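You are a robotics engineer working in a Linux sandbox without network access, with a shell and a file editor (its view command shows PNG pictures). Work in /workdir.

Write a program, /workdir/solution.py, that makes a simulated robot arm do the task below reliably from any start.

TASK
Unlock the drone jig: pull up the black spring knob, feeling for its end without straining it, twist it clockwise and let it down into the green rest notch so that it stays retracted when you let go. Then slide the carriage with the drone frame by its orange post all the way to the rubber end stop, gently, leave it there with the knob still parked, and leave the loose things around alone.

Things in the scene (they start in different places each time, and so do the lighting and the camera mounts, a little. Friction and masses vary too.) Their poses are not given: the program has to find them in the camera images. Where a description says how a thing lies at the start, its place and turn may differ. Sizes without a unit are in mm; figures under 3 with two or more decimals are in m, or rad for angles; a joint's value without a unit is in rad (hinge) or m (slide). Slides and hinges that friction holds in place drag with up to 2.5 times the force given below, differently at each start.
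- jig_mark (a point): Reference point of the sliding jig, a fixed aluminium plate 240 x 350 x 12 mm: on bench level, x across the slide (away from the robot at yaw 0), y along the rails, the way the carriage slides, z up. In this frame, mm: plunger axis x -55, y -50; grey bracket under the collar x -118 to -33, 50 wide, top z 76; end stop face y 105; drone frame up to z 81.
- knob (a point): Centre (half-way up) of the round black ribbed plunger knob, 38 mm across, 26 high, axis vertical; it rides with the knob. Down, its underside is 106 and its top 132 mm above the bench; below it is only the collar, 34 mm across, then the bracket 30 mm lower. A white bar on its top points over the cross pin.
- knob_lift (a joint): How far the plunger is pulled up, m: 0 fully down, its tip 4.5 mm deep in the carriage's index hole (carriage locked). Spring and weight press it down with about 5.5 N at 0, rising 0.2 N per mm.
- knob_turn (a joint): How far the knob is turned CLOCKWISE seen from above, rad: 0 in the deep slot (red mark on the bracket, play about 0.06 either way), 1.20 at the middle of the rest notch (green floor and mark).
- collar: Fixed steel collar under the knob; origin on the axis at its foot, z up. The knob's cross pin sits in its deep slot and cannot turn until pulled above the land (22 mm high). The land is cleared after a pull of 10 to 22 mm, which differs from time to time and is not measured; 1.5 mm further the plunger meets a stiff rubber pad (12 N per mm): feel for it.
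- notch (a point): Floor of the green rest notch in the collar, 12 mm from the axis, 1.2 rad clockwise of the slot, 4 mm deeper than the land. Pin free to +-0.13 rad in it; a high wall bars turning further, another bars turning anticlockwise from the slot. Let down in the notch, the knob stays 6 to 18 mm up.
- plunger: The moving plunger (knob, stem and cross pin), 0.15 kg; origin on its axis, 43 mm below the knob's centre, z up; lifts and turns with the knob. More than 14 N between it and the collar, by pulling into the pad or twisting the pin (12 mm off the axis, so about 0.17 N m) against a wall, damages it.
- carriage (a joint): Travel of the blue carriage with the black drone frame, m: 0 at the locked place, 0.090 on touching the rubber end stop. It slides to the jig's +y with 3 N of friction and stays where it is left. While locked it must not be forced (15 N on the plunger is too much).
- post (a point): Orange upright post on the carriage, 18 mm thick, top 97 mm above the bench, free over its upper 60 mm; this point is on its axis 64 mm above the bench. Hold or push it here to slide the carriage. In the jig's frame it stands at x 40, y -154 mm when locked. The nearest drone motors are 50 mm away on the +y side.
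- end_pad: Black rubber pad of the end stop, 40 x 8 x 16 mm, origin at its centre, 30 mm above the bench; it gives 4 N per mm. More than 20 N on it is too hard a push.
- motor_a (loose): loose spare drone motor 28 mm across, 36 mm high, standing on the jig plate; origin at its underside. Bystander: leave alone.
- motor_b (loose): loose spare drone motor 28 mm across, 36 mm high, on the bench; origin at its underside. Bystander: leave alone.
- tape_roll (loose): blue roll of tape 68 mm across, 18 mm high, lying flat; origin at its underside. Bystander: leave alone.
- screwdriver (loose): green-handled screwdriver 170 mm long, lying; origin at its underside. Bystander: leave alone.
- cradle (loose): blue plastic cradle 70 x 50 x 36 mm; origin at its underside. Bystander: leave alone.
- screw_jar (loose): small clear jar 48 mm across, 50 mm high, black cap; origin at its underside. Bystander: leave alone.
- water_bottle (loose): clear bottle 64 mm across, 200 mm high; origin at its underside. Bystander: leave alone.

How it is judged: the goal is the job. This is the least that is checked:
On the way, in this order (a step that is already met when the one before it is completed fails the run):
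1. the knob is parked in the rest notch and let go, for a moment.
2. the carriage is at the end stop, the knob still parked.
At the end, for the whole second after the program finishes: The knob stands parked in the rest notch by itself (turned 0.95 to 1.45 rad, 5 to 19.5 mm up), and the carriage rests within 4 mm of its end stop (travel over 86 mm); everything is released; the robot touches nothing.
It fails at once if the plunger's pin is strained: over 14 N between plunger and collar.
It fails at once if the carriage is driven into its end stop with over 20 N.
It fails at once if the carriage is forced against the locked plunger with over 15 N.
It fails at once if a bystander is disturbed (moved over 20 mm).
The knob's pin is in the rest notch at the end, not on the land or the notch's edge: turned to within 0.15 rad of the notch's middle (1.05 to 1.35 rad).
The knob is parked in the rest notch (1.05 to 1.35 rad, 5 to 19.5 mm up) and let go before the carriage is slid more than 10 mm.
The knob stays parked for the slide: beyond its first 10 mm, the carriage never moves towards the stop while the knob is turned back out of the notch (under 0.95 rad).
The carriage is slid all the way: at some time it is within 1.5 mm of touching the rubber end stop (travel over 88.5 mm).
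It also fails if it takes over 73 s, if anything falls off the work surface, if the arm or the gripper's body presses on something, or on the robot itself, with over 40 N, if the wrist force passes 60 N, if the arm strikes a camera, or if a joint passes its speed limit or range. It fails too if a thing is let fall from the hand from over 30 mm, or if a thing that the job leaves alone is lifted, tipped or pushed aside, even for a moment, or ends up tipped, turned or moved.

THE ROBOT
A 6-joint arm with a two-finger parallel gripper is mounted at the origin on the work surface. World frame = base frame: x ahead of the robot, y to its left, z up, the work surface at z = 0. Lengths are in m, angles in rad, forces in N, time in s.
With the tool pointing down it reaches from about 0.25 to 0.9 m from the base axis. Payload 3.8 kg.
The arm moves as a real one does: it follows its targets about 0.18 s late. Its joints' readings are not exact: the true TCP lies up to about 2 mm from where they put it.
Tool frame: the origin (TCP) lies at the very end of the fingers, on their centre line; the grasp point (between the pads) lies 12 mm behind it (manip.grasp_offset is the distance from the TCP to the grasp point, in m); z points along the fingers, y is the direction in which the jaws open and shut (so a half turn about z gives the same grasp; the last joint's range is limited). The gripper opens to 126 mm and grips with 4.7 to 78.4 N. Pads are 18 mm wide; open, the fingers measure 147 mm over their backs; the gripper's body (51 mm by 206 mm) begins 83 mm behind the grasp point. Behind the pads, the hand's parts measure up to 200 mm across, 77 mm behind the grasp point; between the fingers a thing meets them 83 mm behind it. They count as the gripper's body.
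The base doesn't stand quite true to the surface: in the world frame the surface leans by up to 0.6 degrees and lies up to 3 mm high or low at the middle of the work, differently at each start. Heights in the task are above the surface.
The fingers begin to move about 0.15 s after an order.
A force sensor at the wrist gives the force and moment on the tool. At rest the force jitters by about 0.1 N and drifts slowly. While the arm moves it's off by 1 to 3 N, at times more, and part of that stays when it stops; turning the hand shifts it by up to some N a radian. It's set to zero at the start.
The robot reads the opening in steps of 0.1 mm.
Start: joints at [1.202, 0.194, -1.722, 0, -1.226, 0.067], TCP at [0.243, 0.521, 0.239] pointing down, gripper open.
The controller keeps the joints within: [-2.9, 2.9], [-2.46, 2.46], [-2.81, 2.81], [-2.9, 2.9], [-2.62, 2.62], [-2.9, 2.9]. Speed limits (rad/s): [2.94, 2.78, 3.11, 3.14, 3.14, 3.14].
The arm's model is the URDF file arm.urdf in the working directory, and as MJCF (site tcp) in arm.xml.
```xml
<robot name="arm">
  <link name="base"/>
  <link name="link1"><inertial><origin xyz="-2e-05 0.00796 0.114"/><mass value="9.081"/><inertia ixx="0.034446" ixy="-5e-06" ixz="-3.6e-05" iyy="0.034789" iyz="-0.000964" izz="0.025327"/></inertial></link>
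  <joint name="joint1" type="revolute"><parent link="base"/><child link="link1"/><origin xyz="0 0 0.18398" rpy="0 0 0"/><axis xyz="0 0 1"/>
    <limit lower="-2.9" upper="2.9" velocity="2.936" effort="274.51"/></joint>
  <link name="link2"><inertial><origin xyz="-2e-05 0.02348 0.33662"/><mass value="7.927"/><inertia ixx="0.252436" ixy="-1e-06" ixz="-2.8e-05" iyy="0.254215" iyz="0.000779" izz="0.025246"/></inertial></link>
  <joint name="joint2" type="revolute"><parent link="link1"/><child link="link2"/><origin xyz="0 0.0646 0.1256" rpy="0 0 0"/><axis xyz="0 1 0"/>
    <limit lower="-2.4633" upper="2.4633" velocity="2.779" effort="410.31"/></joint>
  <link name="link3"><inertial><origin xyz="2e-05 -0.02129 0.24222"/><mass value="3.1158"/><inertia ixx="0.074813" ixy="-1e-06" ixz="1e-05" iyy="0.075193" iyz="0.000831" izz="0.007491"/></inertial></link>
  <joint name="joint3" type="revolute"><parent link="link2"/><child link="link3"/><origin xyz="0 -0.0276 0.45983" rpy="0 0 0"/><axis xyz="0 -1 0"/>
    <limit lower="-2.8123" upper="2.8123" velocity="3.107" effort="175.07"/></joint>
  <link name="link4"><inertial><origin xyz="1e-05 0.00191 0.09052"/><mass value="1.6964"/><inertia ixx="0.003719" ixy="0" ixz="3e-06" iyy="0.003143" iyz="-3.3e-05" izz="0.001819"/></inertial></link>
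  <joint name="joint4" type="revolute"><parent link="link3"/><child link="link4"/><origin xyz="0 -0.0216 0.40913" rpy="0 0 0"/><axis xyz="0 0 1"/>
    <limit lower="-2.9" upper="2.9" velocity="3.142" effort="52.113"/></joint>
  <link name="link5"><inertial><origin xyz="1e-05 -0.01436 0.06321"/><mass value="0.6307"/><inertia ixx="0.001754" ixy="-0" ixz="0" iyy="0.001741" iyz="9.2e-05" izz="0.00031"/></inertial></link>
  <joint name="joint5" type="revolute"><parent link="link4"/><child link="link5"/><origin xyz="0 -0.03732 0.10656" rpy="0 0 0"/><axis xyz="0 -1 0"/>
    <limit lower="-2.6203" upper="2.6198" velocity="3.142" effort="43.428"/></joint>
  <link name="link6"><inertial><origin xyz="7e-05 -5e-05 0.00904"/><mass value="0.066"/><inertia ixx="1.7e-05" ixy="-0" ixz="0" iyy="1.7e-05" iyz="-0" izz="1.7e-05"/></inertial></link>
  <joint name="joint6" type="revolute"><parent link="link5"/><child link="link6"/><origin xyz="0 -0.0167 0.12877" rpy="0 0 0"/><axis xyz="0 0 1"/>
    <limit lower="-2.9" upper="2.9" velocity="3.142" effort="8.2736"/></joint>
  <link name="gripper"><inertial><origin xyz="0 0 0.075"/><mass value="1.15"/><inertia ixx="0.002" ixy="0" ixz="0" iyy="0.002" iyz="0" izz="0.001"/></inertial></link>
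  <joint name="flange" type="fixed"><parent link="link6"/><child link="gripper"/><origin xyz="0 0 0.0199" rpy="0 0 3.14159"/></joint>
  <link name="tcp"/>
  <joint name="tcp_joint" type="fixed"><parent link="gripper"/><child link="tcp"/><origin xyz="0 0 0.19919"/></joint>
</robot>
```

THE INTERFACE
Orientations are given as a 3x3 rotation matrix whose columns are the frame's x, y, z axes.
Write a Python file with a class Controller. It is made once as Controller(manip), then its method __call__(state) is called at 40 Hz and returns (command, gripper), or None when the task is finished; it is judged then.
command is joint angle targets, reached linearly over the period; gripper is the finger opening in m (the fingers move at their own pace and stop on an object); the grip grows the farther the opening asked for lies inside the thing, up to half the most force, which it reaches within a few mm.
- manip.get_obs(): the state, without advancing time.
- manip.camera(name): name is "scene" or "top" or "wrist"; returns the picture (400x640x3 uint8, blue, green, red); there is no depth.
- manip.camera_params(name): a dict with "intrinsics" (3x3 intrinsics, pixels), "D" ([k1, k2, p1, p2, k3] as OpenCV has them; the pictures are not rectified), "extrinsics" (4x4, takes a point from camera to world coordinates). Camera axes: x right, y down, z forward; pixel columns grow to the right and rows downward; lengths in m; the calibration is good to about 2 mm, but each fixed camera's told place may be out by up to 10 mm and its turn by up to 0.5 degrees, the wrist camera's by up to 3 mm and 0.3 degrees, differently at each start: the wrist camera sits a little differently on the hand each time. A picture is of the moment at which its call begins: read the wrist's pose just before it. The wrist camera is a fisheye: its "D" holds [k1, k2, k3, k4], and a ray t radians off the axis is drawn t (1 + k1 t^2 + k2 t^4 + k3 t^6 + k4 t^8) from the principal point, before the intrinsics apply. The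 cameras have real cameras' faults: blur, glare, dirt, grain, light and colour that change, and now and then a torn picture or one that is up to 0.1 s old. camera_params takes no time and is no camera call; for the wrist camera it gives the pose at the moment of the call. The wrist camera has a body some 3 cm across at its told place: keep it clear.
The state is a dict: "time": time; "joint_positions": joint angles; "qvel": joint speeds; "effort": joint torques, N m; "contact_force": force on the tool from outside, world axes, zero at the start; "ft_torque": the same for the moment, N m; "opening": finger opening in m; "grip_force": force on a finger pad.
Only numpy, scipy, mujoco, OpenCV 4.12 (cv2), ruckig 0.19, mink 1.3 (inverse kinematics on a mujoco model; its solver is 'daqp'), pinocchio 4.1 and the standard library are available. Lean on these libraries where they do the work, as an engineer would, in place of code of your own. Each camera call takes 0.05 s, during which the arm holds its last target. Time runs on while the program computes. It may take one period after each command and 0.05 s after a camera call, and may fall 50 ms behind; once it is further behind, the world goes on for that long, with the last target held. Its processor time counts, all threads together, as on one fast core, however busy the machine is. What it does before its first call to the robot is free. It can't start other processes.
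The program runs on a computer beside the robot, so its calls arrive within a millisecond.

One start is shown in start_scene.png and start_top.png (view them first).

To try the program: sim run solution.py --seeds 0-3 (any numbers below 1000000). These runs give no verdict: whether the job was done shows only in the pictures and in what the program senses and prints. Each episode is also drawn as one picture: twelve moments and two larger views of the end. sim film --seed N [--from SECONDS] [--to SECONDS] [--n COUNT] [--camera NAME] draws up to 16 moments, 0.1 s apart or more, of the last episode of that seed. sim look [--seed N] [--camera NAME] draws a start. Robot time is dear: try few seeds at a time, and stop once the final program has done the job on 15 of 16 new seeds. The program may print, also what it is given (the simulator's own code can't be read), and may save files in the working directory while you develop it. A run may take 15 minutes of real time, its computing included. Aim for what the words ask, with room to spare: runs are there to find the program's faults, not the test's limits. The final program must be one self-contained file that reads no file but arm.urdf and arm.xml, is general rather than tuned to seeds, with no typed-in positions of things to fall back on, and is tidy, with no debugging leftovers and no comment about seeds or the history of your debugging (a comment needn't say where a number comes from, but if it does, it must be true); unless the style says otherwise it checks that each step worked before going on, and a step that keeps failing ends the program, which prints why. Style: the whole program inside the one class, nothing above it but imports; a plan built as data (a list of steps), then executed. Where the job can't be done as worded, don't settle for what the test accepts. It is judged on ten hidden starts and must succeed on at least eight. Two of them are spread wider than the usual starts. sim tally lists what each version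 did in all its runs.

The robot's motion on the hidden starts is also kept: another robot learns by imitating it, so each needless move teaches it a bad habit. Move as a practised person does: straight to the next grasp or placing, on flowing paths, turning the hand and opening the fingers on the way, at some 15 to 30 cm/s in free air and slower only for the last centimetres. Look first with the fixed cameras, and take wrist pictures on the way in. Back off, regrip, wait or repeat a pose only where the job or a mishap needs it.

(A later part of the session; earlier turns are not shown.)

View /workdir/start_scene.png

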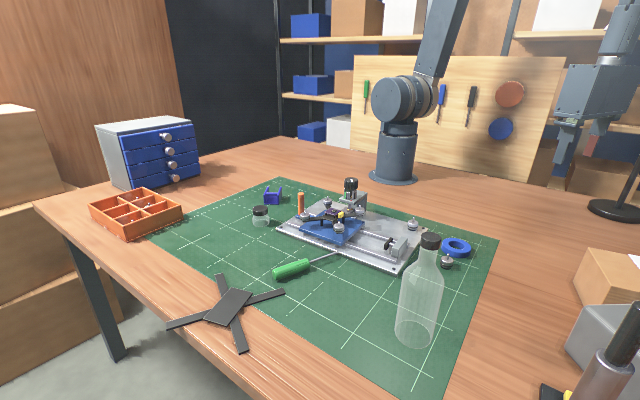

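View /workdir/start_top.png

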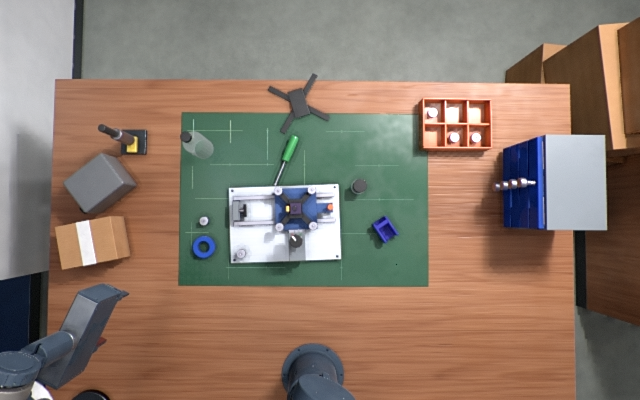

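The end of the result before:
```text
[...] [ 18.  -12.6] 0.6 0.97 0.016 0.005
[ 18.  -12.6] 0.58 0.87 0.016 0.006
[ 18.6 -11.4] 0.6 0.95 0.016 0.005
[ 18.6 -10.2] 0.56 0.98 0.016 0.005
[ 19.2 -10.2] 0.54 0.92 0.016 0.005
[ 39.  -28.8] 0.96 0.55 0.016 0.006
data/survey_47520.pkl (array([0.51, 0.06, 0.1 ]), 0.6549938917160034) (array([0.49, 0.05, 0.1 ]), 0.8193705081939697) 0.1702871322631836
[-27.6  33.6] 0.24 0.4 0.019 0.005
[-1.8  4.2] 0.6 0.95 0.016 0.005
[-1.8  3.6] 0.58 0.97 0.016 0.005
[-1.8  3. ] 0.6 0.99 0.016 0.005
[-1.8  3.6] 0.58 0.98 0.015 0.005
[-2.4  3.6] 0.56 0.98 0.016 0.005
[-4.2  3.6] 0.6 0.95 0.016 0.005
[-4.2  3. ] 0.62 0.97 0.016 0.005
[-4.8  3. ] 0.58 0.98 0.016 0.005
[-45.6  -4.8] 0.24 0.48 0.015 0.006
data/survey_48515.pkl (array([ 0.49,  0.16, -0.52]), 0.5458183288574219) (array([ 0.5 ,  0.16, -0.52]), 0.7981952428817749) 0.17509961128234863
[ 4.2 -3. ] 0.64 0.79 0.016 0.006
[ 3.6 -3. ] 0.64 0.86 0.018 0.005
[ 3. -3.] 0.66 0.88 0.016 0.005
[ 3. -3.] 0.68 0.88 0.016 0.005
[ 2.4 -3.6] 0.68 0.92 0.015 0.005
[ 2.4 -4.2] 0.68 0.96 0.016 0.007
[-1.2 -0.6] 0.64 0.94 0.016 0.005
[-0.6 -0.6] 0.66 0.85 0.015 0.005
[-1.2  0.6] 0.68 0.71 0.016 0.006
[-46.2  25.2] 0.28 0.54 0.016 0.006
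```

```bash
cd /workdir; cat > dev/go.sh <<'E'
cat solution.py dev/log_tail.py > dev/logged.py; sim run dev/logged.py --seeds $1
E
cat > dev/show.py <<'E'
import sys,pickle,numpy as np
L,V,M,yaw=pickle.load(open(sys.argv[1],'rb'));st=int(sys.argv[2]);a,b=(int(x) for x in sys.argv[3:5]) if len(sys.argv)>3 else (2,99)
c,s=np.cos(yaw),np.sin(yaw);R=np.array([[c,-s,0],[s,c,0],[0,0,1]])
T=[t for t,_ in M]+[99]
o=L[L[:,0]>=T[2]][0,1:4]
f=lambda v,p:' '.join(p%x for x in v)
for i,(t,n) in enumerate(M):
    if not a<=i<=b: continue
    print(n)
    for l in L[(L[:,0]>=t)&(L[:,0]<T[i+1])][::st]:
        print('%5.2f |'%l[0],f((l[1:4]-o)@R*1e3,'%6.1f'),'|',f((l[5:8]-o)@R*1e3,'%6.1f'),'%5.2f'%(l[8]-yaw),'| F',f(l[9:12]@R,'%5.1f'),'| %.3f | %.1f %.0f'%(l[14],l[15]*1e3,l[16]))
E
sh dev/go.sh 0; python dev/show.py data/run_48515.pkl 2
```

```text
seed 0: ran (19.63 s, 0.08 s of it while the program computed)
  peaks (forces smoothed over 0.04 s; joint_speed as a share of its limit): {'wrist_N': 51.88, 'joint_speed': 0.29}
  printed:
    knob t=2.03 z=0.183 [ 3. -3.] turn -0.040 score 0.86 yaw -0.536
    knob t=3.31 z=0.111 [-0.6 -1.2] turn -0.080 score 0.95 yaw -0.534
    knob t=11.26 z=0.131 [ 1.2 -3. ] turn 1.180 score 0.90 yaw -0.530
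    Done: the knob is parked and the carriage is at its end stop.
    data/run_48515.pkl [0.0, 0.0, 3.3, 3.8, 8.2, 10.2, 11.0, 11.3, 13.3, 13.8, 17.1]
seed 0 drawn, picture: /workdir/pics/film_6_0.png
1 run
grip the knob
 3.31 |    0.0    0.0    0.0 |   -0.2   -0.2    0.6  1.20 | F   1.3   0.1  -0.3 | -0.003 | 66.1 0
 3.41 |    0.0   -0.3    0.0 |    0.1    0.2    0.4  1.20 | F   1.0  -0.1   0.1 | -0.015 | 66.1 0
 3.46 |    0.1   -1.0    0.0 |    0.2    0.3    0.4  1.20 | F   1.0   0.2   0.2 | 0.003 | 66.1 0
 3.51 |    0.1   -1.3    0.0 |    0.2    0.3    0.4  1.20 | F   1.1   0.2  -0.0 | -0.016 | 66.1 0
 3.56 |    0.1   -1.3    0.0 |    0.1    0.1    0.2  1.20 | F   1.0   0.2   0.0 | -0.002 | 61.1 0
 3.61 |    0.1   -1.3    0.0 |   -0.0   -0.4   -0.0  1.20 | F   1.0   0.1  -0.4 | -0.003 | 52.1 0
 3.66 |   -0.1   -1.3    0.0 |   -0.4   -0.8   -0.3  1.20 | F -26.6   9.8  13.5 | -0.012 | 42.0 16
 3.71 |   -0.5   -1.1    0.0 |   -2.3    0.2   -0.6  1.20 | F -36.7  12.0  28.3 | 0.025 | 37.5 39
 3.76 |   -0.9   -1.0    0.0 |   -2.3    0.2   -0.6  1.20 | F -35.1  11.1  29.0 | 0.002 | 37.3 39
pull the knob up
 3.81 |   -1.4   -0.8    0.1 |   -2.3    0.2   -0.6  1.20 | F -35.2  11.0  29.0 | -0.003 | 37.3 39
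 3.86 |   -1.8   -0.7    0.3 |   -2.3    0.2   -0.6  1.20 | F -35.1  11.0  29.3 | 0.000 | 37.3 39
 3.91 |   -2.2   -0.6    0.7 |   -2.3    0.2   -0.6  1.20 | F -35.1  11.2  29.1 | 0.002 | 37.3 39
 3.96 |   -2.6   -0.5    1.2 |   -2.3    0.2   -0.6  1.20 | F -35.0  11.1  29.3 | -0.000 | 37.3 39
 4.01 |   -3.0   -0.4    2.0 |   -2.3    0.2   -0.6  1.20 | F -35.1  11.2  29.2 | -0.002 | 37.3 39
 4.06 |   -3.4   -0.3    2.9 |   -2.3    0.2   -0.6  1.20 | F -35.1  11.1  29.2 | 0.021 | 37.3 39
 4.11 |   -3.7   -0.2    3.9 |   -2.3    0.2   -0.6  1.19 | F -35.2  11.2  29.3 | 0.037 | 37.3 39
 4.16 |   -4.1   -0.0    5.0 |   -2.4    0.2   -0.5  1.19 | F -29.0   9.7  23.9 | 0.026 | 37.3 39
 4.21 |   -4.5    0.1    6.1 |   -2.5    0.2   -0.4  1.19 | F -20.2   8.7  10.1 | 0.024 | 37.3 39
 4.26 |   -4.7    0.2    7.1 |   -2.7    0.2   -0.3  1.19 | F -10.8  11.1  -3.9 | 0.011 | 37.3 39
 4.31 |   -4.8    0.4    7.9 |   -2.7    0.2    0.0  1.19 | F  -6.8   9.5  -6.2 | 0.010 | 37.3 39
 4.36 |   -4.9    0.5    8.6 |   -2.8    0.3    0.6  1.19 | F  -3.8   7.1  -6.3 | 0.005 | 37.3 39
 4.41 |   -4.9    0.5    9.0 |   -2.9    0.3    1.3  1.19 | F  -0.3   6.7  -6.3 | 0.009 | 37.3 39
 4.46 |   -4.9    0.6    9.3 |   -2.9    0.3    2.1  1.19 | F  -0.1   8.6  -6.3 | -0.000 | 37.3 39
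 4.51 |   -4.9    0.7    9.5 |   -2.9    0.3    2.7  1.19 | F   1.4   8.7  -6.3 | -0.004 | 37.3 39
 4.56 |   -4.9    0.9    9.7 |   -2.9    0.2    3.1  1.19 | F   2.3   9.4  -6.4 | -0.024 | 37.3 39
 4.61 |   -4.9    1.0    9.9 |   -2.9    0.2    3.5  1.19 | F   2.9   9.6  -6.4 | -0.022 | 37.3 39
 4.66 |   -4.8    1.1   10.1 |   -2.9    0.2    3.7  1.19 | F   3.8   9.8  -6.4 | -0.023 | 37.3 39
 4.71 |   -4.8    1.3   10.3 |   -2.9    0.2    3.8  1.19 | F   4.4  10.2  -6.5 | -0.033 | 37.3 39
 4.76 |   -4.7    1.4   10.5 |   -2.9    0.2    3.9  1.19 | F   5.0  10.6  -6.6 | -0.039 | 37.3 39
 4.81 |   -4.7    1.5   10.7 |   -3.0    0.2    3.9  1.19 | F   5.5  10.9  -6.6 | -0.036 | 37.3 39
 4.86 |   -4.6    1.7   10.9 |   -3.0    0.2    4.0  1.19 | F   6.0  11.3  -6.7 | -0.037 | 37.3 39
 4.91 |   -4.5    1.8   11.1 |   -3.0    0.2    4.0  1.19 | F   6.7  11.8  -6.7 | -0.041 | 37.3 39
 4.96 |   -4.4    2.0   11.3 |   -3.0    0.2    4.1  1.19 | F   6.7  11.7  -6.8 | -0.029 | 37.3 39
 5.01 |   -4.4    2.2   11.5 |   -3.0    0.2    4.2  1.19 | F   6.6  10.8  -6.8 | -0.038 | 37.3 39
 5.06 |   -4.3    2.3   11.7 |   -3.0    0.2    4.5  1.19 | F   6.3  10.1  -6.9 | -0.035 | 37.3 39
 5.11 |   -4.2    2.4   11.9 |   -3.0    0.2    4.7  1.19 | F   6.0   9.5  -6.6 | -0.038 | 37.3 39
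 5.16 |   -4.2    2.5   12.1 |   -3.0    0.2    4.8  1.19 | F   5.9   9.0  -6.9 | -0.040 | 37.3 39
 5.21 |   -4.1    2.7   12.3 |   -3.0    0.2    5.0  1.19 | F   5.9   8.8  -6.8 | -0.030 | 37.3 39
 5.26 |   -4.0    2.8   12.5 |   -3.0    0.2    5.1  1.19 | F   5.9   8.4  -6.7 | -0.030 | 37.3 39
 5.31 |   -4.0    2.9   12.7 |   -3.0    0.2    5.3  1.19 | F   5.8   8.2  -7.1 | -0.027 | 37.3 39
 5.36 |   -3.9    3.0   12.9 |   -3.0    0.2    5.4  1.19 | F   5.5   8.0  -6.7 | -0.026 | 37.3 39
 5.41 |   -3.8    3.1   13.1 |   -3.0    0.2    5.6  1.19 | F   5.4   7.8  -7.0 | -0.028 | 37.3 39
 5.46 |   -3.8    3.2   13.3 |   -3.0    0.2    5.7  1.19 | F   5.4   7.2  -6.9 | -0.021 | 37.3 39
 5.51 |   -3.7    3.3   13.5 |   -3.0    0.2    5.9  1.19 | F   5.4   7.0  -7.0 | -0.020 | 37.3 39
 5.56 |   -3.7    3.4   13.7 |   -3.0    0.2    6.0  1.19 | F   5.3   6.9  -6.9 | -0.029 | 37.3 39
 5.61 |   -3.6    3.4   13.9 |   -3.0    0.3    6.1  1.19 | F   5.1   6.8  -7.0 | -0.027 | 37.3 39
 5.66 |   -3.6    3.5   14.1 |   -3.0    0.2    6.3  1.19 | F   5.2   6.5  -7.1 | -0.023 | 37.3 39
 5.71 |   -3.5    3.6   14.3 |   -2.9    0.3    6.4  1.19 | F   5.2   6.2  -7.1 | -0.025 | 37.3 39
 5.76 |   -3.5    3.7   14.5 |   -2.9    0.3    6.5  1.19 | F   5.0   6.0  -7.2 | -0.025 | 37.3 39
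 5.81 |   -3.4    3.8   14.7 |   -2.9    0.3    6.7  1.19 | F   4.8   6.2  -7.2 | -0.025 | 37.3 39
 5.86 |   -3.4    3.8   14.9 |   -2.9    0.3    6.8  1.19 | F   4.7   5.9  -7.3 | -0.026 | 37.3 39
 5.91 |   -3.3    3.9   15.1 |   -2.9    0.3    6.9  1.19 | F   4.7   5.7  -7.3 | -0.029 | 37.3 39
 5.96 |   -3.3    4.0   15.3 |   -2.9    0.3    7.1  1.19 | F   4.6   5.5  -7.5 | -0.018 | 37.3 39
 6.01 |   -3.2    4.0   15.5 |   -2.9    0.3    7.2  1.19 | F   4.4   5.4  -7.3 | -0.019 | 37.3 39
 6.06 |   -3.2    4.1   15.7 |   -2.9    0.3    7.3  1.19 | F   4.4   5.3  -7.4 | -0.022 | 37.3 39
 6.11 |   -3.1    4.2   15.9 |   -2.9    0.3    7.4  1.19 | F   4.3   5.1  -7.4 | -0.022 | 37.3 39
 6.16 |   -3.1    4.2   16.1 |   -2.9    0.3    7.6  1.19 | F   4.2   5.1  -7.5 | -0.019 | 37.3 39
 6.21 |   -3.1    4.3   16.3 |   -2.9    0.3    7.7  1.19 | F   4.2   4.8  -7.6 | -0.021 | 37.3 39
 6.26 |   -3.0    4.3   16.5 |   -2.9    0.3    7.8  1.19 | F   4.1   4.6  -7.8 | -0.021 | 37.3 39
 6.31 |   -3.0    4.4   16.7 |   -2.9    0.3    8.1  1.19 | F   3.9   4.3  -7.7 | -0.025 | 37.3 39
 6.36 |   -3.0    4.4   16.9 |   -2.9    0.3    8.5  1.19 | F   4.4   4.7  -7.9 | -0.020 | 37.3 39
 6.41 |   -2.9    4.5   17.1 |   -2.9    0.3    8.9  1.19 | F   4.2   4.2  -8.0 | -0.007 | 37.3 39
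 6.46 |   -2.9    4.5   17.3 |   -2.9    0.3    9.6  1.19 | F   3.6   4.3  -8.2 | -0.037 | 37.3 39
 6.51 |   -2.8    4.5   17.5 |   -3.0    0.3   10.8  1.19 | F   4.4   0.7  -8.3 | -0.019 | 37.3 39
 6.56 |   -2.8    4.5   17.7 |   -3.0    0.4   12.1  1.20 | F   5.9  -3.3  -8.5 | -0.025 | 37.3 39
 6.61 |   -2.7    4.4   17.9 |   -3.0    0.5   13.2  1.20 | F   7.3  -6.6  -8.5 | -0.016 | 37.3 39
 6.66 |   -2.6    4.3   18.1 |   -3.0    0.5   14.0  1.20 | F   8.3  -8.0  -8.5 | -0.005 | 37.3 39
 6.71 |   -2.5    4.2   18.3 |   -3.0    0.5   14.3  1.20 | F   8.4  -7.9  -8.8 | -0.016 | 37.3 39
 6.76 |   -2.4    4.1   18.5 |   -3.0    0.5   14.5  1.20 | F   8.6  -7.6  -8.7 | -0.011 | 37.3 39
 6.81 |   -2.3    4.0   18.7 |   -3.0    0.5   14.6  1.20 | F   9.0  -7.3  -8.9 | -0.013 | 37.3 39
 6.86 |   -2.2    3.9   18.9 |   -3.0    0.5   14.7  1.20 | F   9.0  -7.0  -9.0 | -0.011 | 37.3 39
 6.91 |   -2.1    3.8   19.1 |   -3.0    0.5   14.8  1.20 | F   9.2  -6.5  -9.0 | -0.013 | 37.3 39
 6.96 |   -2.0    3.7   19.3 |   -3.0    0.5   15.1  1.20 | F   8.9  -7.2  -9.0 | -0.009 | 37.3 39
 7.01 |   -1.9    3.6   19.5 |   -3.0    0.5   15.4  1.20 | F   8.9  -7.7  -9.0 | -0.010 | 37.3 39
 7.06 |   -1.8    3.5   19.7 |   -3.0    0.5   15.6  1.20 | F   8.8  -7.7  -9.1 | -0.004 | 37.3 39
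 7.11 |   -1.7    3.4   19.9 |   -3.0    0.5   15.8  1.20 | F   8.7  -7.6  -9.2 | -0.004 | 37.3 39
 7.16 |   -1.5    3.3   20.1 |   -3.0    0.5   16.0  1.20 | F   9.0  -7.4  -9.0 | -0.009 | 37.3 39
 7.21 |   -1.4    3.2   20.3 |   -3.0    0.5   16.2  1.20 | F   9.0  -7.5  -9.2 | -0.001 | 37.3 39
 7.26 |   -1.3    3.1   20.5 |   -3.0    0.5   16.4  1.20 | F   9.1  -7.5  -9.4 | -0.013 | 37.3 39
 7.31 |   -1.2    3.0   20.7 |   -3.0    0.5   16.6  1.20 | F   9.5  -7.5  -9.4 | -0.011 | 37.3 39
 7.36 |   -1.1    2.9   20.9 |   -3.0    0.5   16.8  1.20 | F   9.5  -7.6  -9.4 | -0.011 | 37.3 39
 7.41 |   -1.0    2.7   21.1 |   -3.0    0.5   17.0  1.20 | F   9.4  -7.7  -9.4 | -0.015 | 37.3 39
 7.46 |   -0.9    2.6   21.3 |   -3.0    0.5   17.2  1.20 | F   9.5  -7.6  -9.4 | -0.020 | 37.3 39
 7.51 |   -0.8    2.5   21.5 |   -3.0    0.5   17.4  1.20 | F   9.6  -7.5  -9.6 | -0.008 | 37.3 39
 7.56 |   -0.6    2.4   21.7 |   -3.0    0.5   17.6  1.20 | F   9.9  -7.5  -9.6 | -0.006 | 37.3 39
 7.61 |   -0.5    2.3   21.9 |   -3.0    0.5   17.8  1.20 | F   9.9  -7.5  -9.6 | -0.014 | 37.3 39
 7.66 |   -0.4    2.2   22.1 |   -3.0    0.5   18.0  1.20 | F   9.9  -7.4  -9.6 | -0.010 | 37.3 39
 7.71 |   -0.3    2.1   22.3 |   -3.0    0.5   18.2  1.20 | F   9.9  -7.5  -9.7 | -0.015 | 37.3 39
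 7.76 |   -0.1    2.0   22.5 |   -3.0    0.5   18.3  1.20 | F  10.0  -7.4  -9.7 | -0.016 | 37.3 39
 7.81 |   -0.0    1.9   22.7 |   -3.0    0.5   18.5  1.20 | F  10.2  -7.5  -9.9 | -0.017 | 37.3 39
 7.86 |    0.1    1.8   22.9 |   -3.0    0.5   18.7  1.20 | F  10.3  -7.6  -9.7 | -0.007 | 37.3 39
 7.91 |    0.2    1.7   23.1 |   -3.0    0.5   18.9  1.20 | F  10.2  -7.6  -9.8 | -0.016 | 37.3 39
 7.96 |    0.4    1.6   23.3 |   -3.0    0.5   19.1  1.20 | F  10.2  -7.7  -9.8 | -0.011 | 37.3 39
 8.01 |    0.5    1.5   23.5 |   -3.0    0.5   19.3  1.20 | F  10.3  -7.8  -9.8 | -0.020 | 37.3 39
 8.06 |    0.6    1.4   23.7 |   -3.0    0.5   19.5  1.20 | F  10.4  -7.6 -10.0 | -0.008 | 37.3 39
 8.11 |    0.7    1.3   23.9 |   -3.0    0.4   19.7  1.20 | F   7.3  -5.3  -9.9 | -0.020 | 37.3 39
 8.16 |    0.8    1.2   24.1 |   -2.9    0.4   19.9  1.20 | F   3.3  -2.3 -11.0 | -0.028 | 37.3 39
twist the knob
 8.21 |    0.8    1.2   23.1 |   -2.9    0.3   20.0  1.20 | F   1.0  -0.3 -12.5 | -0.021 | 37.3 39
 8.26 |    0.7    1.2   23.1 |   -2.8    0.3   20.3  1.20 | F  -3.0   2.6 -15.6 | -0.032 | 37.3 39
 8.31 |    0.6    1.3   23.1 |   -2.7    0.2   20.6  1.20 | F  -9.2   5.4 -18.4 | -0.034 | 37.3 39
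 8.36 |    0.4    1.4   23.1 |   -2.6    0.2   20.7  1.20 | F -11.6   7.0 -18.6 | -0.036 | 37.3 39
 8.41 |    0.3    1.5   23.1 |   -2.6    0.2   20.7  1.20 | F -11.7   7.0 -18.7 | -0.036 | 37.3 39
 8.46 |    0.1    1.6   23.1 |   -2.6    0.2   20.7  1.20 | F -11.6   7.2 -18.7 | -0.038 | 37.3 39
 8.51 |   -0.1    1.7   23.1 |   -2.6    0.2   20.7  1.20 | F -11.7   7.1 -18.8 | -0.038 | 37.3 39
 8.56 |   -0.3    1.8   23.1 |   -2.6    0.2   20.7  1.20 | F -11.9   7.3 -18.6 | 0.008 | 37.3 39
 8.61 |   -0.5    1.9   23.1 |   -2.6    0.2   20.7  1.19 | F -12.2   7.2 -18.9 | 0.020 | 37.3 39
 8.66 |   -0.6    2.0   23.1 |   -2.6    0.2   20.7  1.18 | F -12.9   7.4 -18.9 | 0.026 | 37.3 39
 8.71 |   -0.9    2.1   23.1 |   -2.7    0.2   20.6  1.17 | F -13.7   8.1 -18.4 | 0.023 | 37.3 39
 8.76 |   -1.1    2.2   23.1 |   -2.7    0.2   20.6  1.15 | F -13.7   8.8 -18.6 | 0.035 | 37.3 39
 8.81 |   -1.3    2.3   23.1 |   -2.7    0.2   20.6  1.12 | F -13.3   8.0 -18.7 | 0.029 | 37.3 39
 8.86 |   -1.5    2.4   23.1 |   -2.8    0.2   20.6  1.10 | F -15.2   8.8 -18.7 | 0.021 | 37.3 39
 8.91 |   -1.7    2.6   23.1 |   -2.8    0.2   20.6  1.06 | F -15.9   8.8 -17.6 | 0.021 | 37.3 39
 8.96 |   -1.9    2.7   23.1 |   -2.9    0.3   20.6  1.02 | F -14.1   7.5 -17.7 | 0.025 | 37.3 39
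 9.01 |   -2.1    2.8   23.1 |   -2.9    0.3   20.6  0.98 | F -14.5   8.2 -17.2 | 0.020 | 37.3 39
 9.06 |   -2.4    2.9   23.1 |   -3.0    0.4   20.6  0.94 | F -15.2   8.3 -17.3 | 0.019 | 37.3 39
 9.11 |   -2.6    3.0   23.1 |   -3.1    0.4   20.6  0.90 | F -15.3   8.9 -17.4 | 0.010 | 37.3 39
 9.16 |   -2.8    3.1   23.1 |   -3.1    0.5   20.6  0.85 | F -15.2  10.0 -17.1 | 0.005 | 37.3 39
 9.21 |   -3.1    3.3   23.1 |   -3.2    0.5   20.6  0.81 | F -15.7   9.7 -17.6 | 0.004 | 37.3 39
 9.26 |   -3.3    3.4   23.1 |   -3.2    0.6   20.7  0.76 | F -15.8  10.5 -18.4 | 0.012 | 37.3 39
 9.31 |   -3.5    3.5   23.1 |   -3.3    0.7   20.8  0.72 | F -12.7   7.3 -20.1 | 0.010 | 37.3 39
 9.36 |   -3.7    3.6   23.1 |   -3.4    0.8   21.0  0.67 | F  -9.5   5.4 -21.2 | 0.015 | 37.3 39
 9.41 |   -3.8    3.6   23.1 |   -3.5    0.9   21.0  0.63 | F  -7.6   3.2 -21.2 | 0.019 | 37.3 39
 9.46 |   -3.9    3.7   23.1 |   -3.6    1.0   21.0  0.58 | F  -5.7   2.5 -21.8 | 0.008 | 37.3 39
 9.51 |   -4.0    3.7   23.1 |   -3.7    1.1   21.0  0.54 | F  -4.9   2.4 -22.5 | 0.022 | 37.3 39
 9.56 |   -4.0    3.7   23.1 |   -3.7    1.2   21.1  0.49 | F  -3.7   2.4 -22.7 | 0.025 | 37.3 39
 9.61 |   -4.1    3.8   23.1 |   -3.8    1.3   21.1  0.45 | F  -2.5   2.5 -22.3 | 0.021 | 37.3 39
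 9.66 |   -4.1    3.8   23.1 |   -3.8    1.3   21.1  0.41 | F  -2.2   2.4 -23.1 | 0.014 | 37.3 39
 9.71 |   -4.1    3.8   23.1 |   -3.8    1.4   21.2  0.36 | F  -2.4   3.1 -23.9 | 0.030 | 37.3 39
 9.76 |   -4.2    3.9   23.1 |   -3.9    1.5   21.2  0.32 | F  -1.7   3.9 -23.9 | 0.015 | 37.3 39
 9.81 |   -4.2    3.9   23.1 |   -3.9    1.5   21.2  0.27 | F  -1.4   4.4 -24.1 | -0.001 | 37.3 39
 9.86 |   -4.2    4.0   23.1 |   -3.9    1.6   21.2  0.23 | F  -1.3   4.9 -24.4 | 0.015 | 37.3 39
 9.91 |   -4.3    4.0   23.1 |   -3.9    1.7   21.3  0.19 | F  -0.6   5.8 -24.7 | 0.008 | 37.3 39
 9.96 |   -4.3    4.1   23.1 |   -4.0    1.7   21.3  0.15 | F   0.2   5.9 -25.1 | 0.022 | 37.3 39
10.01 |   -4.3    4.2   23.1 |   -4.0    1.8   21.3  0.12 | F   0.6   6.7 -25.4 | 0.020 | 37.3 39
10.06 |   -4.3    4.3   23.1 |   -4.0    1.9   21.3  0.09 | F   1.7   7.6 -24.9 | 0.003 | 37.3 39
10.11 |   -4.3    4.4   23.1 |   -4.0    1.9   21.3  0.06 | F   2.5   7.2 -25.0 | -0.007 | 37.3 39
10.16 |   -4.2    4.5   23.1 |   -4.0    1.9   21.3  0.04 | F   3.1   7.5 -25.4 | 0.008 | 37.3 39
10.21 |   -4.2    4.5   23.1 |   -4.0    1.9   21.3  0.03 | F   3.7   6.0 -24.5 | -0.004 | 37.3 39
let the knob down
10.23 |   -4.2    4.6   23.0 |   -4.1    1.9   21.3  0.02 | F   3.7   6.0 -24.2 | -0.007 | 37.3 39
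10.28 |   -4.1    4.7   22.7 |   -4.1    2.0   21.3  0.01 | F   4.4   6.1 -24.5 | -0.004 | 37.3 39
10.33 |   -4.1    4.7   22.4 |   -4.1    2.0   21.3  0.01 | F   4.7   6.2 -24.7 | -0.010 | 37.3 39
10.38 |   -4.0    4.8   22.0 |   -4.1    2.0   21.3  0.00 | F   4.7   6.0 -24.5 | 0.008 | 37.3 39
10.43 |   -4.0    4.9   21.5 |   -4.1    2.0   21.3  0.00 | F   5.0   6.0 -24.6 | 0.018 | 37.3 39
10.48 |   -3.9    5.0   21.1 |   -4.1    2.0   21.3 -0.00 | F   5.0   6.2 -24.5 | 0.023 | 37.3 39
10.53 |   -3.9    5.0   20.7 |   -4.1    2.0   21.3 -0.00 | F   5.0   6.2 -24.6 | -0.005 | 37.3 39
10.58 |   -3.8    5.1   20.4 |   -4.1    2.0   21.3 -0.00 | F   5.0   6.1 -24.5 | -0.001 | 37.3 39
< truncated lines 161-164 >
... 0.3 -22.9 | -0.009 | 37.3 39
10.83 |   -3.7    5.2   19.1 |   -4.0    2.1   21.2 -0.00 | F   1.9  -2.8 -22.5 | -0.011 | 37.3 39
10.88 |   -3.7    5.1   18.8 |   -4.1    2.2   21.2 -0.00 | F   6.3  -8.8 -22.0 | -0.022 | 37.3 39
10.93 |   -3.6    5.0   18.6 |   -4.1    2.3   21.1 -0.00 | F   6.5 -10.7 -21.3 | -0.036 | 37.3 39
let go of the knob
10.98 |   -3.6    4.9   19.2 |   -4.1    2.3   20.9 -0.00 | F   6.4 -11.2 -18.9 | -0.046 | 37.3 39
11.03 |   -3.6    4.9   19.2 |   -4.1    2.3   20.7 -0.00 | F   5.7 -11.7 -16.7 | -0.045 | 37.3 39
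11.08 |   -3.6    4.9   19.2 |   -4.1    2.3   20.6 -0.00 | F   5.7 -11.6 -15.9 | -0.042 | 37.3 39
11.13 |   -3.6    4.9   19.2 |   -4.1    2.3   20.6 -0.00 | F   5.8 -11.7 -16.0 | -0.040 | 37.3 39
11.18 |   -3.6    4.9   19.2 |   -3.3    3.5   21.1 -0.00 | F   4.5  -1.0   0.8 | -0.043 | 42.3 0
11.23 |   -3.6    4.9   19.2 |   -2.7    4.4   21.3 -0.00 | F   3.7  -1.3   0.6 | -0.045 | 51.3 0
reach the post
11.26 |   -3.5    4.9   19.2 |   -2.6    4.5   21.3 -0.00 | F   3.6  -2.4  -0.4 | -0.039 | 56.5 0
11.36 |   -3.2    4.9   19.2 |   -2.8    5.1   21.4 -0.00 | F   3.4  -2.1  -0.1 | -0.037 | 64.8 0
11.41 |   -1.8    4.9   19.2 |   -2.9    5.3   21.3 -0.00 | F   3.8  -2.1  -0.1 | -0.042 | 65.6 0
11.46 |    1.1    4.9   19.2 |   -3.0    5.4   20.9 -0.00 | F   3.8  -1.9  -0.1 | -0.046 | 65.9 0
11.51 |    5.7    4.9   19.2 |   -3.1    5.2   20.4 -0.00 | F   3.6  -2.0  -0.3 | -0.042 | 65.9 0
11.56 |   11.9    4.9   19.2 |   -3.0    5.4   19.8  0.00 | F   3.3  -2.4  -0.0 | -0.035 | 65.9 0
11.61 |   19.9    4.8   19.2 |   -2.2    6.0   19.5  0.00 | F   2.6  -2.1  -0.0 | -0.035 | 65.9 0
11.66 |   29.0    4.0   19.2 |    0.5    6.6   19.4  0.01 | F   2.8  -2.1   0.2 | -0.036 | 66.1 0
11.71 |   38.8    1.8   19.1 |    5.4    7.1   19.5  0.01 | F   2.7  -2.0   0.1 | -0.042 | 66.1 0
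11.76 |   48.6   -2.1   18.9 |   12.2    7.3   19.6  0.01 | F   3.0  -2.1   0.3 | -0.034 | 66.1 0
11.81 |   58.3   -7.7   18.7 |   20.8    7.0   19.6  0.01 | F   2.9  -1.9   0.2 | -0.039 | 66.1 0
11.86 |   67.5  -15.0   18.4 |   30.3    5.7   19.5  0.01 | F   3.1  -2.0   0.3 | -0.035 | 66.1 0
11.91 |   75.4  -23.8   18.1 |   40.2    3.2   19.3  0.00 | F   4.0  -1.0   0.5 | -0.035 | 66.1 0
11.96 |   81.7  -33.5   17.7 |   50.1   -0.8   19.0  0.00 | F   4.5  -1.0  -0.4 | -0.037 | 66.1 0
12.01 |   86.3  -43.4   17.3 |   59.5   -6.5   18.6  0.00 | F   4.1  -1.6  -0.6 | -0.034 | 66.1 0
12.06 |   89.2  -53.4   16.9 |   68.1  -13.8   18.1  0.00 | F   4.0  -0.7  -0.5 | -0.038 | 66.1 0
12.11 |   90.5  -63.3   16.5 |   75.6  -22.4   17.8  0.00 | F   3.5  -2.5  -0.7 | -0.050 | 66.1 0
12.16 |   90.9  -73.0   16.1 |   82.7  -30.7   17.8  0.00 | F   4.2  -1.5  -0.1 | -0.033 | 66.1 0
12.21 |   90.9  -81.8   15.8 |   88.0  -39.9   17.1  0.00 | F   5.0  -2.0   0.5 | -0.037 | 66.1 0
12.26 |   90.9  -89.2   15.5 |   91.0  -49.9   16.2  0.00 | F   4.0  -1.0  -0.2 | -0.032 | 66.1 0
12.31 |   90.9  -94.8   15.1 |   92.7  -59.9   15.3 -0.00 | F   4.4  -1.9  -0.1 | -0.031 | 66.1 0
12.36 |   90.9  -98.6   14.2 |   93.3  -69.4   14.6 -0.00 | F   4.0  -1.7  -0.6 | -0.037 | 66.1 0
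12.41 |   90.9 -100.8   12.4 |   93.4  -78.0   14.3 -0.00 | F   3.2  -2.3  -0.5 | -0.034 | 66.1 0
12.46 |   90.9 -101.6    9.8 |   93.1  -85.4   14.0 -0.00 | F   3.2  -2.6   0.3 | -0.036 | 61.1 0
12.51 |   90.9 -101.7    6.3 |   92.7  -91.3   13.7 -0.00 | F   3.1  -2.2  -0.1 | -0.029 | 52.6 0
12.56 |   90.9 -101.7    1.8 |   92.4  -95.4   12.9 -0.00 | F   3.2  -2.3   0.3 | -0.041 | 48.3 0
12.61 |   90.9 -101.7   -3.5 |   92.3  -97.9   11.4 -0.00 | F   3.3  -2.3   0.5 | -0.037 | 46.8 0
12.66 |   90.9 -101.7   -9.2 |   92.4  -99.0    9.5 -0.00 | F   3.7  -2.3   0.2 | -0.044 | 46.3 0
12.71 |   90.9 -101.7  -15.0 |   92.9  -99.2    7.5 -0.00 | F   3.7  -2.3   0.9 | -0.040 | 46.0 0
12.76 |   90.9 -101.7  -20.9 |   93.2  -99.1    4.2 -0.00 | F   3.6  -2.0   1.0 | -0.034 | 46.0 0
12.81 |   90.9 -101.7  -26.7 |   93.2  -99.1   -0.8  0.00 | F   3.5  -1.7   0.7 | -0.036 | 46.0 0
12.86 |   90.9 -101.7  -32.3 |   92.7  -99.5   -6.9  0.00 | F   3.6  -2.2   0.1 | -0.037 | 46.0 0
12.91 |   90.9 -101.7  -37.2 |   92.0 -100.0  -13.5  0.00 | F   3.7  -2.1  -0.1 | -0.039 | 46.0 0
12.96 |   90.9 -101.7  -41.2 |   91.4 -100.5  -20.3  0.00 | F   3.9  -2.0   0.3 | -0.042 | 46.0 0
13.01 |   90.9 -101.7  -44.2 |   90.8 -100.9  -26.6  0.00 | F   4.2  -2.3  -0.2 | -0.035 | 46.0 0
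13.06 |   90.9 -101.7  -46.3 |   90.4 -101.2  -32.4  0.00 | F   3.7  -1.8  -0.1 | -0.032 | 46.0 0
13.11 |   90.9 -101.7  -47.5 |   90.2 -101.5  -37.2  0.00 | F   3.5  -1.7  -0.5 | -0.043 | 46.0 0
13.16 |   90.9 -101.7  -47.9 |   90.1 -101.8  -41.1  0.00 | F   3.8  -1.9  -0.3 | -0.039 | 46.0 0
13.21 |   90.9 -101.7  -48.0 |   90.2 -102.0  -44.0 -0.00 | F   3.9  -2.1  -0.5 | -0.043 | 46.0 0
13.26 |   90.9 -101.7  -48.0 |   90.4 -102.1  -45.9 -0.00 | F   3.4  -1.8  -0.6 | -0.038 | 46.0 0
13.31 |   90.9 -101.7  -48.0 |   90.7 -102.2  -46.9  0.00 | F   3.8  -2.2  -0.4 | -0.039 | 46.0 0
grip the post
13.33 |   90.9 -101.7  -48.0 |   90.9 -102.2  -47.2  0.00 | F   3.4  -2.2  -0.2 | -0.026 | 46.0 0
13.38 |   90.9 -101.7  -48.0 |   91.1 -102.0  -47.4  0.00 | F   3.6  -2.0  -0.3 | -0.036 | 46.0 0
13.43 |   90.9 -101.7  -48.0 |   91.3 -101.9  -47.5  0.00 | F   3.2  -2.0   0.2 | -0.039 | 46.0 0
13.48 |   90.9 -101.7  -48.0 |   91.4 -101.8  -47.5  0.00 | F   3.2  -2.0   0.1 | -0.036 | 46.0 0
13.53 |   90.9 -101.7  -48.0 |   91.4 -101.7  -47.5  0.00 | F   3.3  -1.9   0.0 | -0.031 | 41.2 0
13.58 |   90.9 -101.7  -48.0 |   91.4 -101.8  -47.5  0.00 | F   3.3  -2.0   0.1 | -0.032 | 32.0 0
13.63 |   90.9 -101.7  -48.0 |   91.4 -101.8  -47.6  0.00 | F   3.4  -2.0   0.1 | -0.034 | 22.2 0
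13.68 |   90.9 -101.7  -48.0 |   91.3 -101.9  -47.6  0.00 | F   4.5  -7.0   2.5 | -0.040 | 17.6 20
13.73 |   90.9 -101.8  -48.0 |   91.3 -101.9  -47.6  0.00 | F   5.4  -6.5   3.1 | -0.040 | 17.3 39
13.78 |   90.9 -101.9  -48.0 |   91.3 -101.9  -47.6  0.00 | F   5.3  -6.5   3.0 | -0.046 | 17.3 39
slide the carriage
13.83 |   91.0 -101.8  -48.0 |   91.3 -101.9  -47.6  0.00 | F   5.2  -6.7   2.9 | -0.047 | 17.3 39
13.88 |   91.0 -101.3  -48.0 |   91.3 -101.9  -47.6  0.00 | F   5.4  -6.6   2.8 | -0.039 | 17.3 39
13.93 |   91.0 -100.3  -48.0 |   91.3 -101.9  -47.6  0.00 | F   5.3  -6.4   3.1 | -0.039 | 17.3 39
13.98 |   91.0  -98.7  -48.0 |   91.3 -101.9  -47.6  0.00 | F   5.3  -6.6   3.2 | -0.047 | 17.3 39
14.03 |   91.0  -96.2  -48.0 |   91.4 -101.9  -47.7  0.00 | F   3.5  -7.3  13.5 | -0.029 | 17.3 39
14.08 |   91.0  -93.0  -48.0 |   91.4 -101.8  -47.8  0.00 | F   1.1  -7.4  28.2 | -0.044 | 17.3 39
14.13 |   91.0  -89.1  -48.0 |   91.4 -101.8  -47.9 -0.00 | F  -2.1  -7.7  43.1 | 0.015 | 17.3 39
14.18 |   90.8  -84.9  -48.0 |   91.5 -101.2  -48.0 -0.00 | F  -9.7  -8.9  49.2 | 0.039 | 17.3 39
14.23 |   90.6  -80.7  -48.0 |   91.5  -99.4  -48.0 -0.00 | F -11.0  -9.3  49.8 | 0.052 | 17.3 39
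14.28 |   90.4  -76.4  -48.0 |   91.5  -96.6  -48.0 -0.00 | F -10.9  -9.1  49.4 | 0.068 | 17.3 39
14.33 |   90.2  -72.1  -48.0 |   91.5  -93.1  -47.9 -0.00 | F -10.9  -9.0  49.1 | 0.063 | 17.3 39
14.38 |   90.0  -67.9  -48.0 |   91.5  -89.1  -47.9 -0.00 | F -10.3  -9.3  49.0 | 0.031 | 17.3 39
14.43 |   89.8  -63.6  -48.0 |   91.5  -84.9  -47.9 -0.00 | F -10.2  -8.9  48.1 | 0.033 | 17.3 39
14.48 |   89.6  -59.3  -48.0 |   91.5  -80.6  -47.9 -0.00 | F  -9.7  -8.8  48.3 | 0.032 | 17.3 39
14.53 |   89.5  -55.1  -48.0 |   91.5  -76.3  -47.8 -0.00 | F  -8.6  -8.6  47.6 | 0.041 | 17.3 39
14.58 |   89.3  -50.8  -48.0 |   91.5  -71.9  -47.8 -0.00 | F  -7.7  -8.5  46.1 | 0.046 | 17.3 39
14.63 |   89.2  -46.6  -48.0 |   91.5  -67.6  -47.8 -0.00 | F  -7.0  -9.0  45.6 | 0.043 | 17.3 39
14.68 |   89.0  -42.3  -48.0 |   91.5  -63.2  -47.8 -0.00 | F  -6.6  -8.7  45.2 | 0.057 | 17.3 39
14.73 |   88.9  -38.0  -48.0 |   91.5  -58.9  -47.7 -0.00 | F  -5.7  -9.0  44.8 | 0.055 | 17.3 39
14.78 |   88.8  -33.8  -48.0 |   91.5  -54.5  -47.7 -0.00 | F  -5.2  -8.7  44.5 | 0.062 | 17.3 39
14.83 |   88.7  -29.7  -48.0 |   91.5  -50.2  -47.7 -0.00 | F  -5.0  -9.0  43.5 | 0.064 | 17.3 39
14.88 |   88.6  -26.1  -48.0 |   91.5  -45.9  -47.7 -0.00 | F  -4.1  -9.2  42.9 | 0.056 | 17.3 39
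14.93 |   88.5  -23.3  -48.0 |   91.4  -41.6  -47.6 -0.00 | F  -3.8  -8.7  42.8 | 0.055 | 17.3 39
14.98 |   88.4  -21.2  -48.0 |   91.4  -37.4  -47.6 -0.00 | F  -4.1  -8.6  42.5 | 0.045 | 17.3 39
15.03 |   88.3  -19.9  -48.0 |   91.4  -33.5  -47.6 -0.00 | F  -3.5  -8.5  42.7 | 0.046 | 17.3 39
15.08 |   88.2  -19.3  -48.0 |   91.4  -30.0  -47.6 -0.00 | F  -3.9  -7.7  42.7 | 0.041 | 17.3 39
15.13 |   88.1  -18.9  -48.0 |   91.4  -27.2  -47.5 -0.00 | F  -3.8  -7.8  42.5 | 0.040 | 17.3 39
15.18 |   88.0  -18.6  -48.0 |   91.4  -25.0  -47.5 -0.00 | F  -2.9  -7.3  42.2 | 0.034 | 17.3 39
15.23 |   88.0  -18.3  -48.0 |   91.4  -23.5  -47.5 -0.00 | F  -1.8  -7.4  41.5 | 0.043 | 17.2 39
15.28 |   87.9  -18.0  -48.0 |   91.4  -22.5  -47.5 -0.00 | F  -1.1  -7.3  40.9 | 0.048 | 17.2 39
15.33 |   87.9  -17.7  -48.0 |   91.4  -21.9  -47.5 -0.00 | F  -0.1  -7.4  39.8 | 0.047 | 17.2 39
15.38 |   87.9  -17.4  -48.0 |   91.4  -21.4  -47.5 -0.00 | F   0.7  -7.8  38.8 | 0.063 | 17.2 39
15.43 |   87.8  -17.1  -48.0 |   91.4  -21.1  -47.5 -0.00 | F   1.1  -7.6  38.4 | 0.067 | 17.2 39
15.48 |   87.8  -16.8  -48.0 |   91.4  -20.7  -47.5 -0.00 | F   0.9  -7.7  38.5 | 0.075 | 17.2 39
15.53 |   87.8  -16.5  -48.0 |   91.4  -20.4  -47.5 -0.00 | F   1.0  -7.8  38.4 | 0.065 | 17.2 39
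15.58 |   87.8  -16.2  -48.0 |   91.4  -20.1  -47.5 -0.00 | F   1.1  -7.7  38.5 | 0.073 | 17.2 39
15.63 |   87.8  -15.9  -48.0 |   91.4  -19.8  -47.5 -0.00 | F   1.0  -7.5  38.6 | 0.059 | 17.2 39
15.68 |   87.7  -15.6  -48.0 |   91.4  -19.5  -47.5 -0.00 | F   1.1  -7.3  38.7 | 0.059 | 17.2 39
15.73 |   87.7  -15.3  -48.0 |   91.4  -19.1  -47.5 -0.00 | F   0.8  -7.3  38.9 | 0.060 | 17.2 39
15.78 |   87.7  -15.0  -48.0 |   91.4  -18.8  -47.5 -0.00 | F   0.7  -7.2  38.9 | 0.066 | 17.2 39
15.83 |   87.7  -14.7  -48.0 |   91.4  -18.5  -47.5 -0.00 | F   0.3  -7.4  39.1 | 0.063 | 17.2 39
15.88 |   87.6  -14.4  -48.0 |   91.4  -18.1  -47.5 -0.00 | F   0.3  -7.4  39.0 | 0.058 | 17.2 39
15.93 |   87.6  -14.1  -48.0 |   91.4  -17.8  -47.5 -0.00 | F   0.2  -7.2  39.1 | 0.056 | 17.2 39
15.98 |   87.6  -13.8  -48.0 |   91.4  -17.5  -47.5 -0.00 | F   0.2  -7.2  39.1 | 0.058 | 17.2 39
16.03 |   87.5  -13.5  -48.0 |   91.4  -17.2  -47.5 -0.00 | F   0.4  -7.4  39.2 | 0.056 | 17.2 39
16.08 |   87.5  -13.2  -48.0 |   91.4  -16.9  -47.5 -0.00 | F   3.0  -7.7  37.3 | 0.051 | 17.2 39
16.13 |   87.5  -12.9  -48.0 |   91.4  -16.6  -47.4 -0.00 | F   2.2  -7.5  37.0 | 0.071 | 17.2 39
16.18 |   87.5  -12.6  -48.0 |   91.4  -16.3  -47.4 -0.00 | F   2.3  -7.6  37.3 | 0.068 | 17.2 39
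16.23 |   87.5  -12.3  -48.0 |   91.4  -16.0  -47.4 -0.00 | F   2.4  -7.4  37.3 | 0.078 | 17.2 39
16.28 |   87.5  -12.0  -48.0 |   91.4  -15.7  -47.4 -0.00 | F   2.3  -7.5  37.2 | 0.076 | 17.2 39
16.33 |   87.5  -11.7  -48.0 |   91.4  -15.4  -47.4 -0.00 | F   2.4  -7.6  37.4 | 0.083 | 17.2 39
16.38 |   87.5  -11.4  -48.0 |   91.4  -15.1  -47.4 -0.00 | F   2.3  -7.7  37.4 | 0.081 | 17.2 39
16.43 |   87.5  -11.1  -48.0 |   91.4  -14.8  -47.4 -0.00 | F   2.4  -7.9  37.4 | 0.081 | 17.2 39
16.48 |   87.5  -10.8  -48.0 |   91.4  -14.5  -47.4 -0.00 | F   2.6  -7.5  37.2 | 0.080 | 17.2 39
16.53 |   87.5  -10.5  -48.0 |   91.4  -14.2  -47.4 -0.00 | F   2.3  -7.5  37.4 | 0.080 | 17.2 39
16.58 |   87.5  -10.2  -48.0 |   91.4  -13.9  -47.4 -0.00 | F   2.4  -7.4  37.3 | 0.067 | 17.2 39
16.63 |   87.5   -9.9  -48.0 |   91.4  -13.6  -47.4 -0.00 | F   2.3  -7.5  37.3 | 0.081 | 17.2 39
16.68 |   87.5   -9.6  -48.0 |   91.4  -13.3  -47.4 -0.00 | F   2.1  -7.5  37.2 | 0.078 | 17.2 39
16.73 |   87.5   -9.3  -48.0 |   91.4  -13.0  -47.4 -0.00 | F   2.2  -7.3  37.4 | 0.074 | 17.2 39
16.78 |   87.5   -9.0  -48.0 |   91.4  -12.7  -47.4 -0.00 | F   2.2  -7.6  37.3 | 0.071 | 17.2 39
16.83 |   87.5   -8.7  -48.0 |   91.4  -12.4  -47.4 -0.00 | F   2.2  -7.4  37.2 | 0.075 | 17.2 39
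16.88 |   87.5   -8.4  -48.0 |   91.4  -12.1  -47.4 -0.00 | F   2.6  -7.5  37.5 | 0.068 | 17.2 39
16.93 |   87.5   -8.1  -48.0 |   91.4  -11.8  -47.4 -0.00 | F   2.6  -7.6  37.4 | 0.064 | 17.2 39
16.98 |   87.5   -7.8  -48.0 |   91.4  -11.6  -47.4 -0.00 | F   3.2  -8.4  37.8 | 0.059 | 17.2 39
17.03 |   87.5   -7.5  -48.0 |   91.4  -11.3  -47.4 -0.00 | F   3.5  -9.5  38.2 | 0.061 | 17.2 39
17.08 |   87.5   -7.2  -48.0 |   91.4  -11.1  -47.4 -0.00 | F   3.9 -10.1  38.6 | 0.066 | 17.2 39
let go of the post
17.13 |   87.5   -8.0  -48.0 |   91.4  -10.9  -47.4 -0.00 | F   4.2 -10.9  38.9 | 0.074 | 17.2 39
17.18 |   87.5   -8.0  -48.0 |   91.4  -10.7  -47.4 -0.00 | F   4.4 -11.7  39.1 | 0.059 | 17.3 39
17.23 |   87.5   -8.0  -48.0 |   91.4  -10.6  -47.4 -0.00 | F   4.3 -12.0  39.6 | 0.062 | 17.3 39
17.28 |   87.5   -8.0  -48.0 |   91.4  -10.6  -47.4 -0.00 | F   4.3 -11.6  39.4 | 0.060 | 17.3 39
17.33 |   87.5   -8.0  -48.0 |   90.7  -11.0  -48.2 -0.00 | F   2.5  -2.9  -0.8 | -0.042 | 22.2 0
17.38 |   87.5   -8.0  -48.0 |   90.4  -11.2  -48.8 -0.00 | F   2.6  -3.6  -1.7 | -0.044 | 31.2 0
17.43 |   87.5   -8.0  -47.9 |   90.3  -11.0  -49.0 -0.00 | F   3.9  -2.4  -0.3 | -0.035 | 40.3 0
17.48 |   87.5   -8.0  -47.1 |   90.0  -10.6  -49.2 -0.00 | F   4.3  -1.8   0.0 | -0.041 | 44.0 0
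17.53 |   87.5   -8.0  -45.0 |   89.5  -10.2  -49.3 -0.00 | F   3.8  -2.1  -0.7 | -0.041 | 45.3 0
17.58 |   87.5   -8.0  -41.2 |   88.8  -10.0  -49.3 -0.00 | F   3.6  -1.9  -0.5 | -0.040 | 45.8 0
17.63 |   87.5   -8.0  -35.8 |   87.7  -10.3  -49.3 -0.00 | F   3.6  -1.6  -0.5 | -0.032 | 45.9 0
17.68 |   87.5   -8.0  -28.7 |   86.4  -11.0  -49.3 -0.00 | F   3.3  -1.7  -0.2 | -0.037 | 45.9 0
17.73 |   87.5   -8.0  -20.7 |   85.0  -11.9  -48.4 -0.00 | F   3.1  -2.0  -1.3 | -0.035 | 46.0 0
17.78 |   87.5   -8.0  -12.3 |   84.3  -12.3  -45.2  0.00 | F   3.2  -2.3  -1.2 | -0.040 | 46.0 0
17.83 |   87.5   -8.0   -4.3 |   84.4  -11.9  -39.4  0.00 | F   3.4  -1.8  -1.2 | -0.042 | 46.0 0
17.88 |   87.5   -8.0    2.8 |   85.2  -10.9  -31.5  0.00 | F   3.7  -1.5  -0.8 | -0.039 | 46.0 0
17.93 |   87.5   -8.0    8.2 |   86.2   -9.7  -22.4  0.00 | F   3.3  -1.6   0.3 | -0.034 | 46.0 0
17.98 |   87.5   -8.0   12.0 |   87.2   -8.6  -13.2  0.00 | F   2.8  -1.7   0.4 | -0.035 | 46.0 0
18.03 |   87.5   -8.0   14.1 |   87.9   -7.9   -4.8  0.00 | F   3.4  -2.1   0.6 | -0.036 | 46.0 0
18.08 |   87.5   -8.0   14.9 |   88.4   -7.4    2.3  0.00 | F   3.7  -1.6   0.6 | -0.041 | 46.0 0
18.13 |   87.5   -8.0   15.0 |   88.6   -7.2    7.7  0.00 | F   3.3  -2.1   0.7 | -0.035 | 46.0 0
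18.18 |   87.5   -8.0   15.0 |   88.6   -7.1   11.4  0.00 | F   3.6  -2.4   0.3 | -0.038 | 46.0 0
18.23 |   87.5   -8.0   15.0 |   88.5   -7.3   13.4  0.00 | F   3.7  -2.5   0.4 | -0.043 | 46.0 0
18.28 |   87.5   -8.0   15.0 |   88.2   -7.6   14.2  0.00 | F   4.0  -1.8   0.2 | -0.034 | 46.0 0
18.33 |   87.5   -8.0   15.0 |   87.8   -8.0   14.3  0.00 | F   4.0  -2.2  -0.1 | -0.044 | 46.0 0
```

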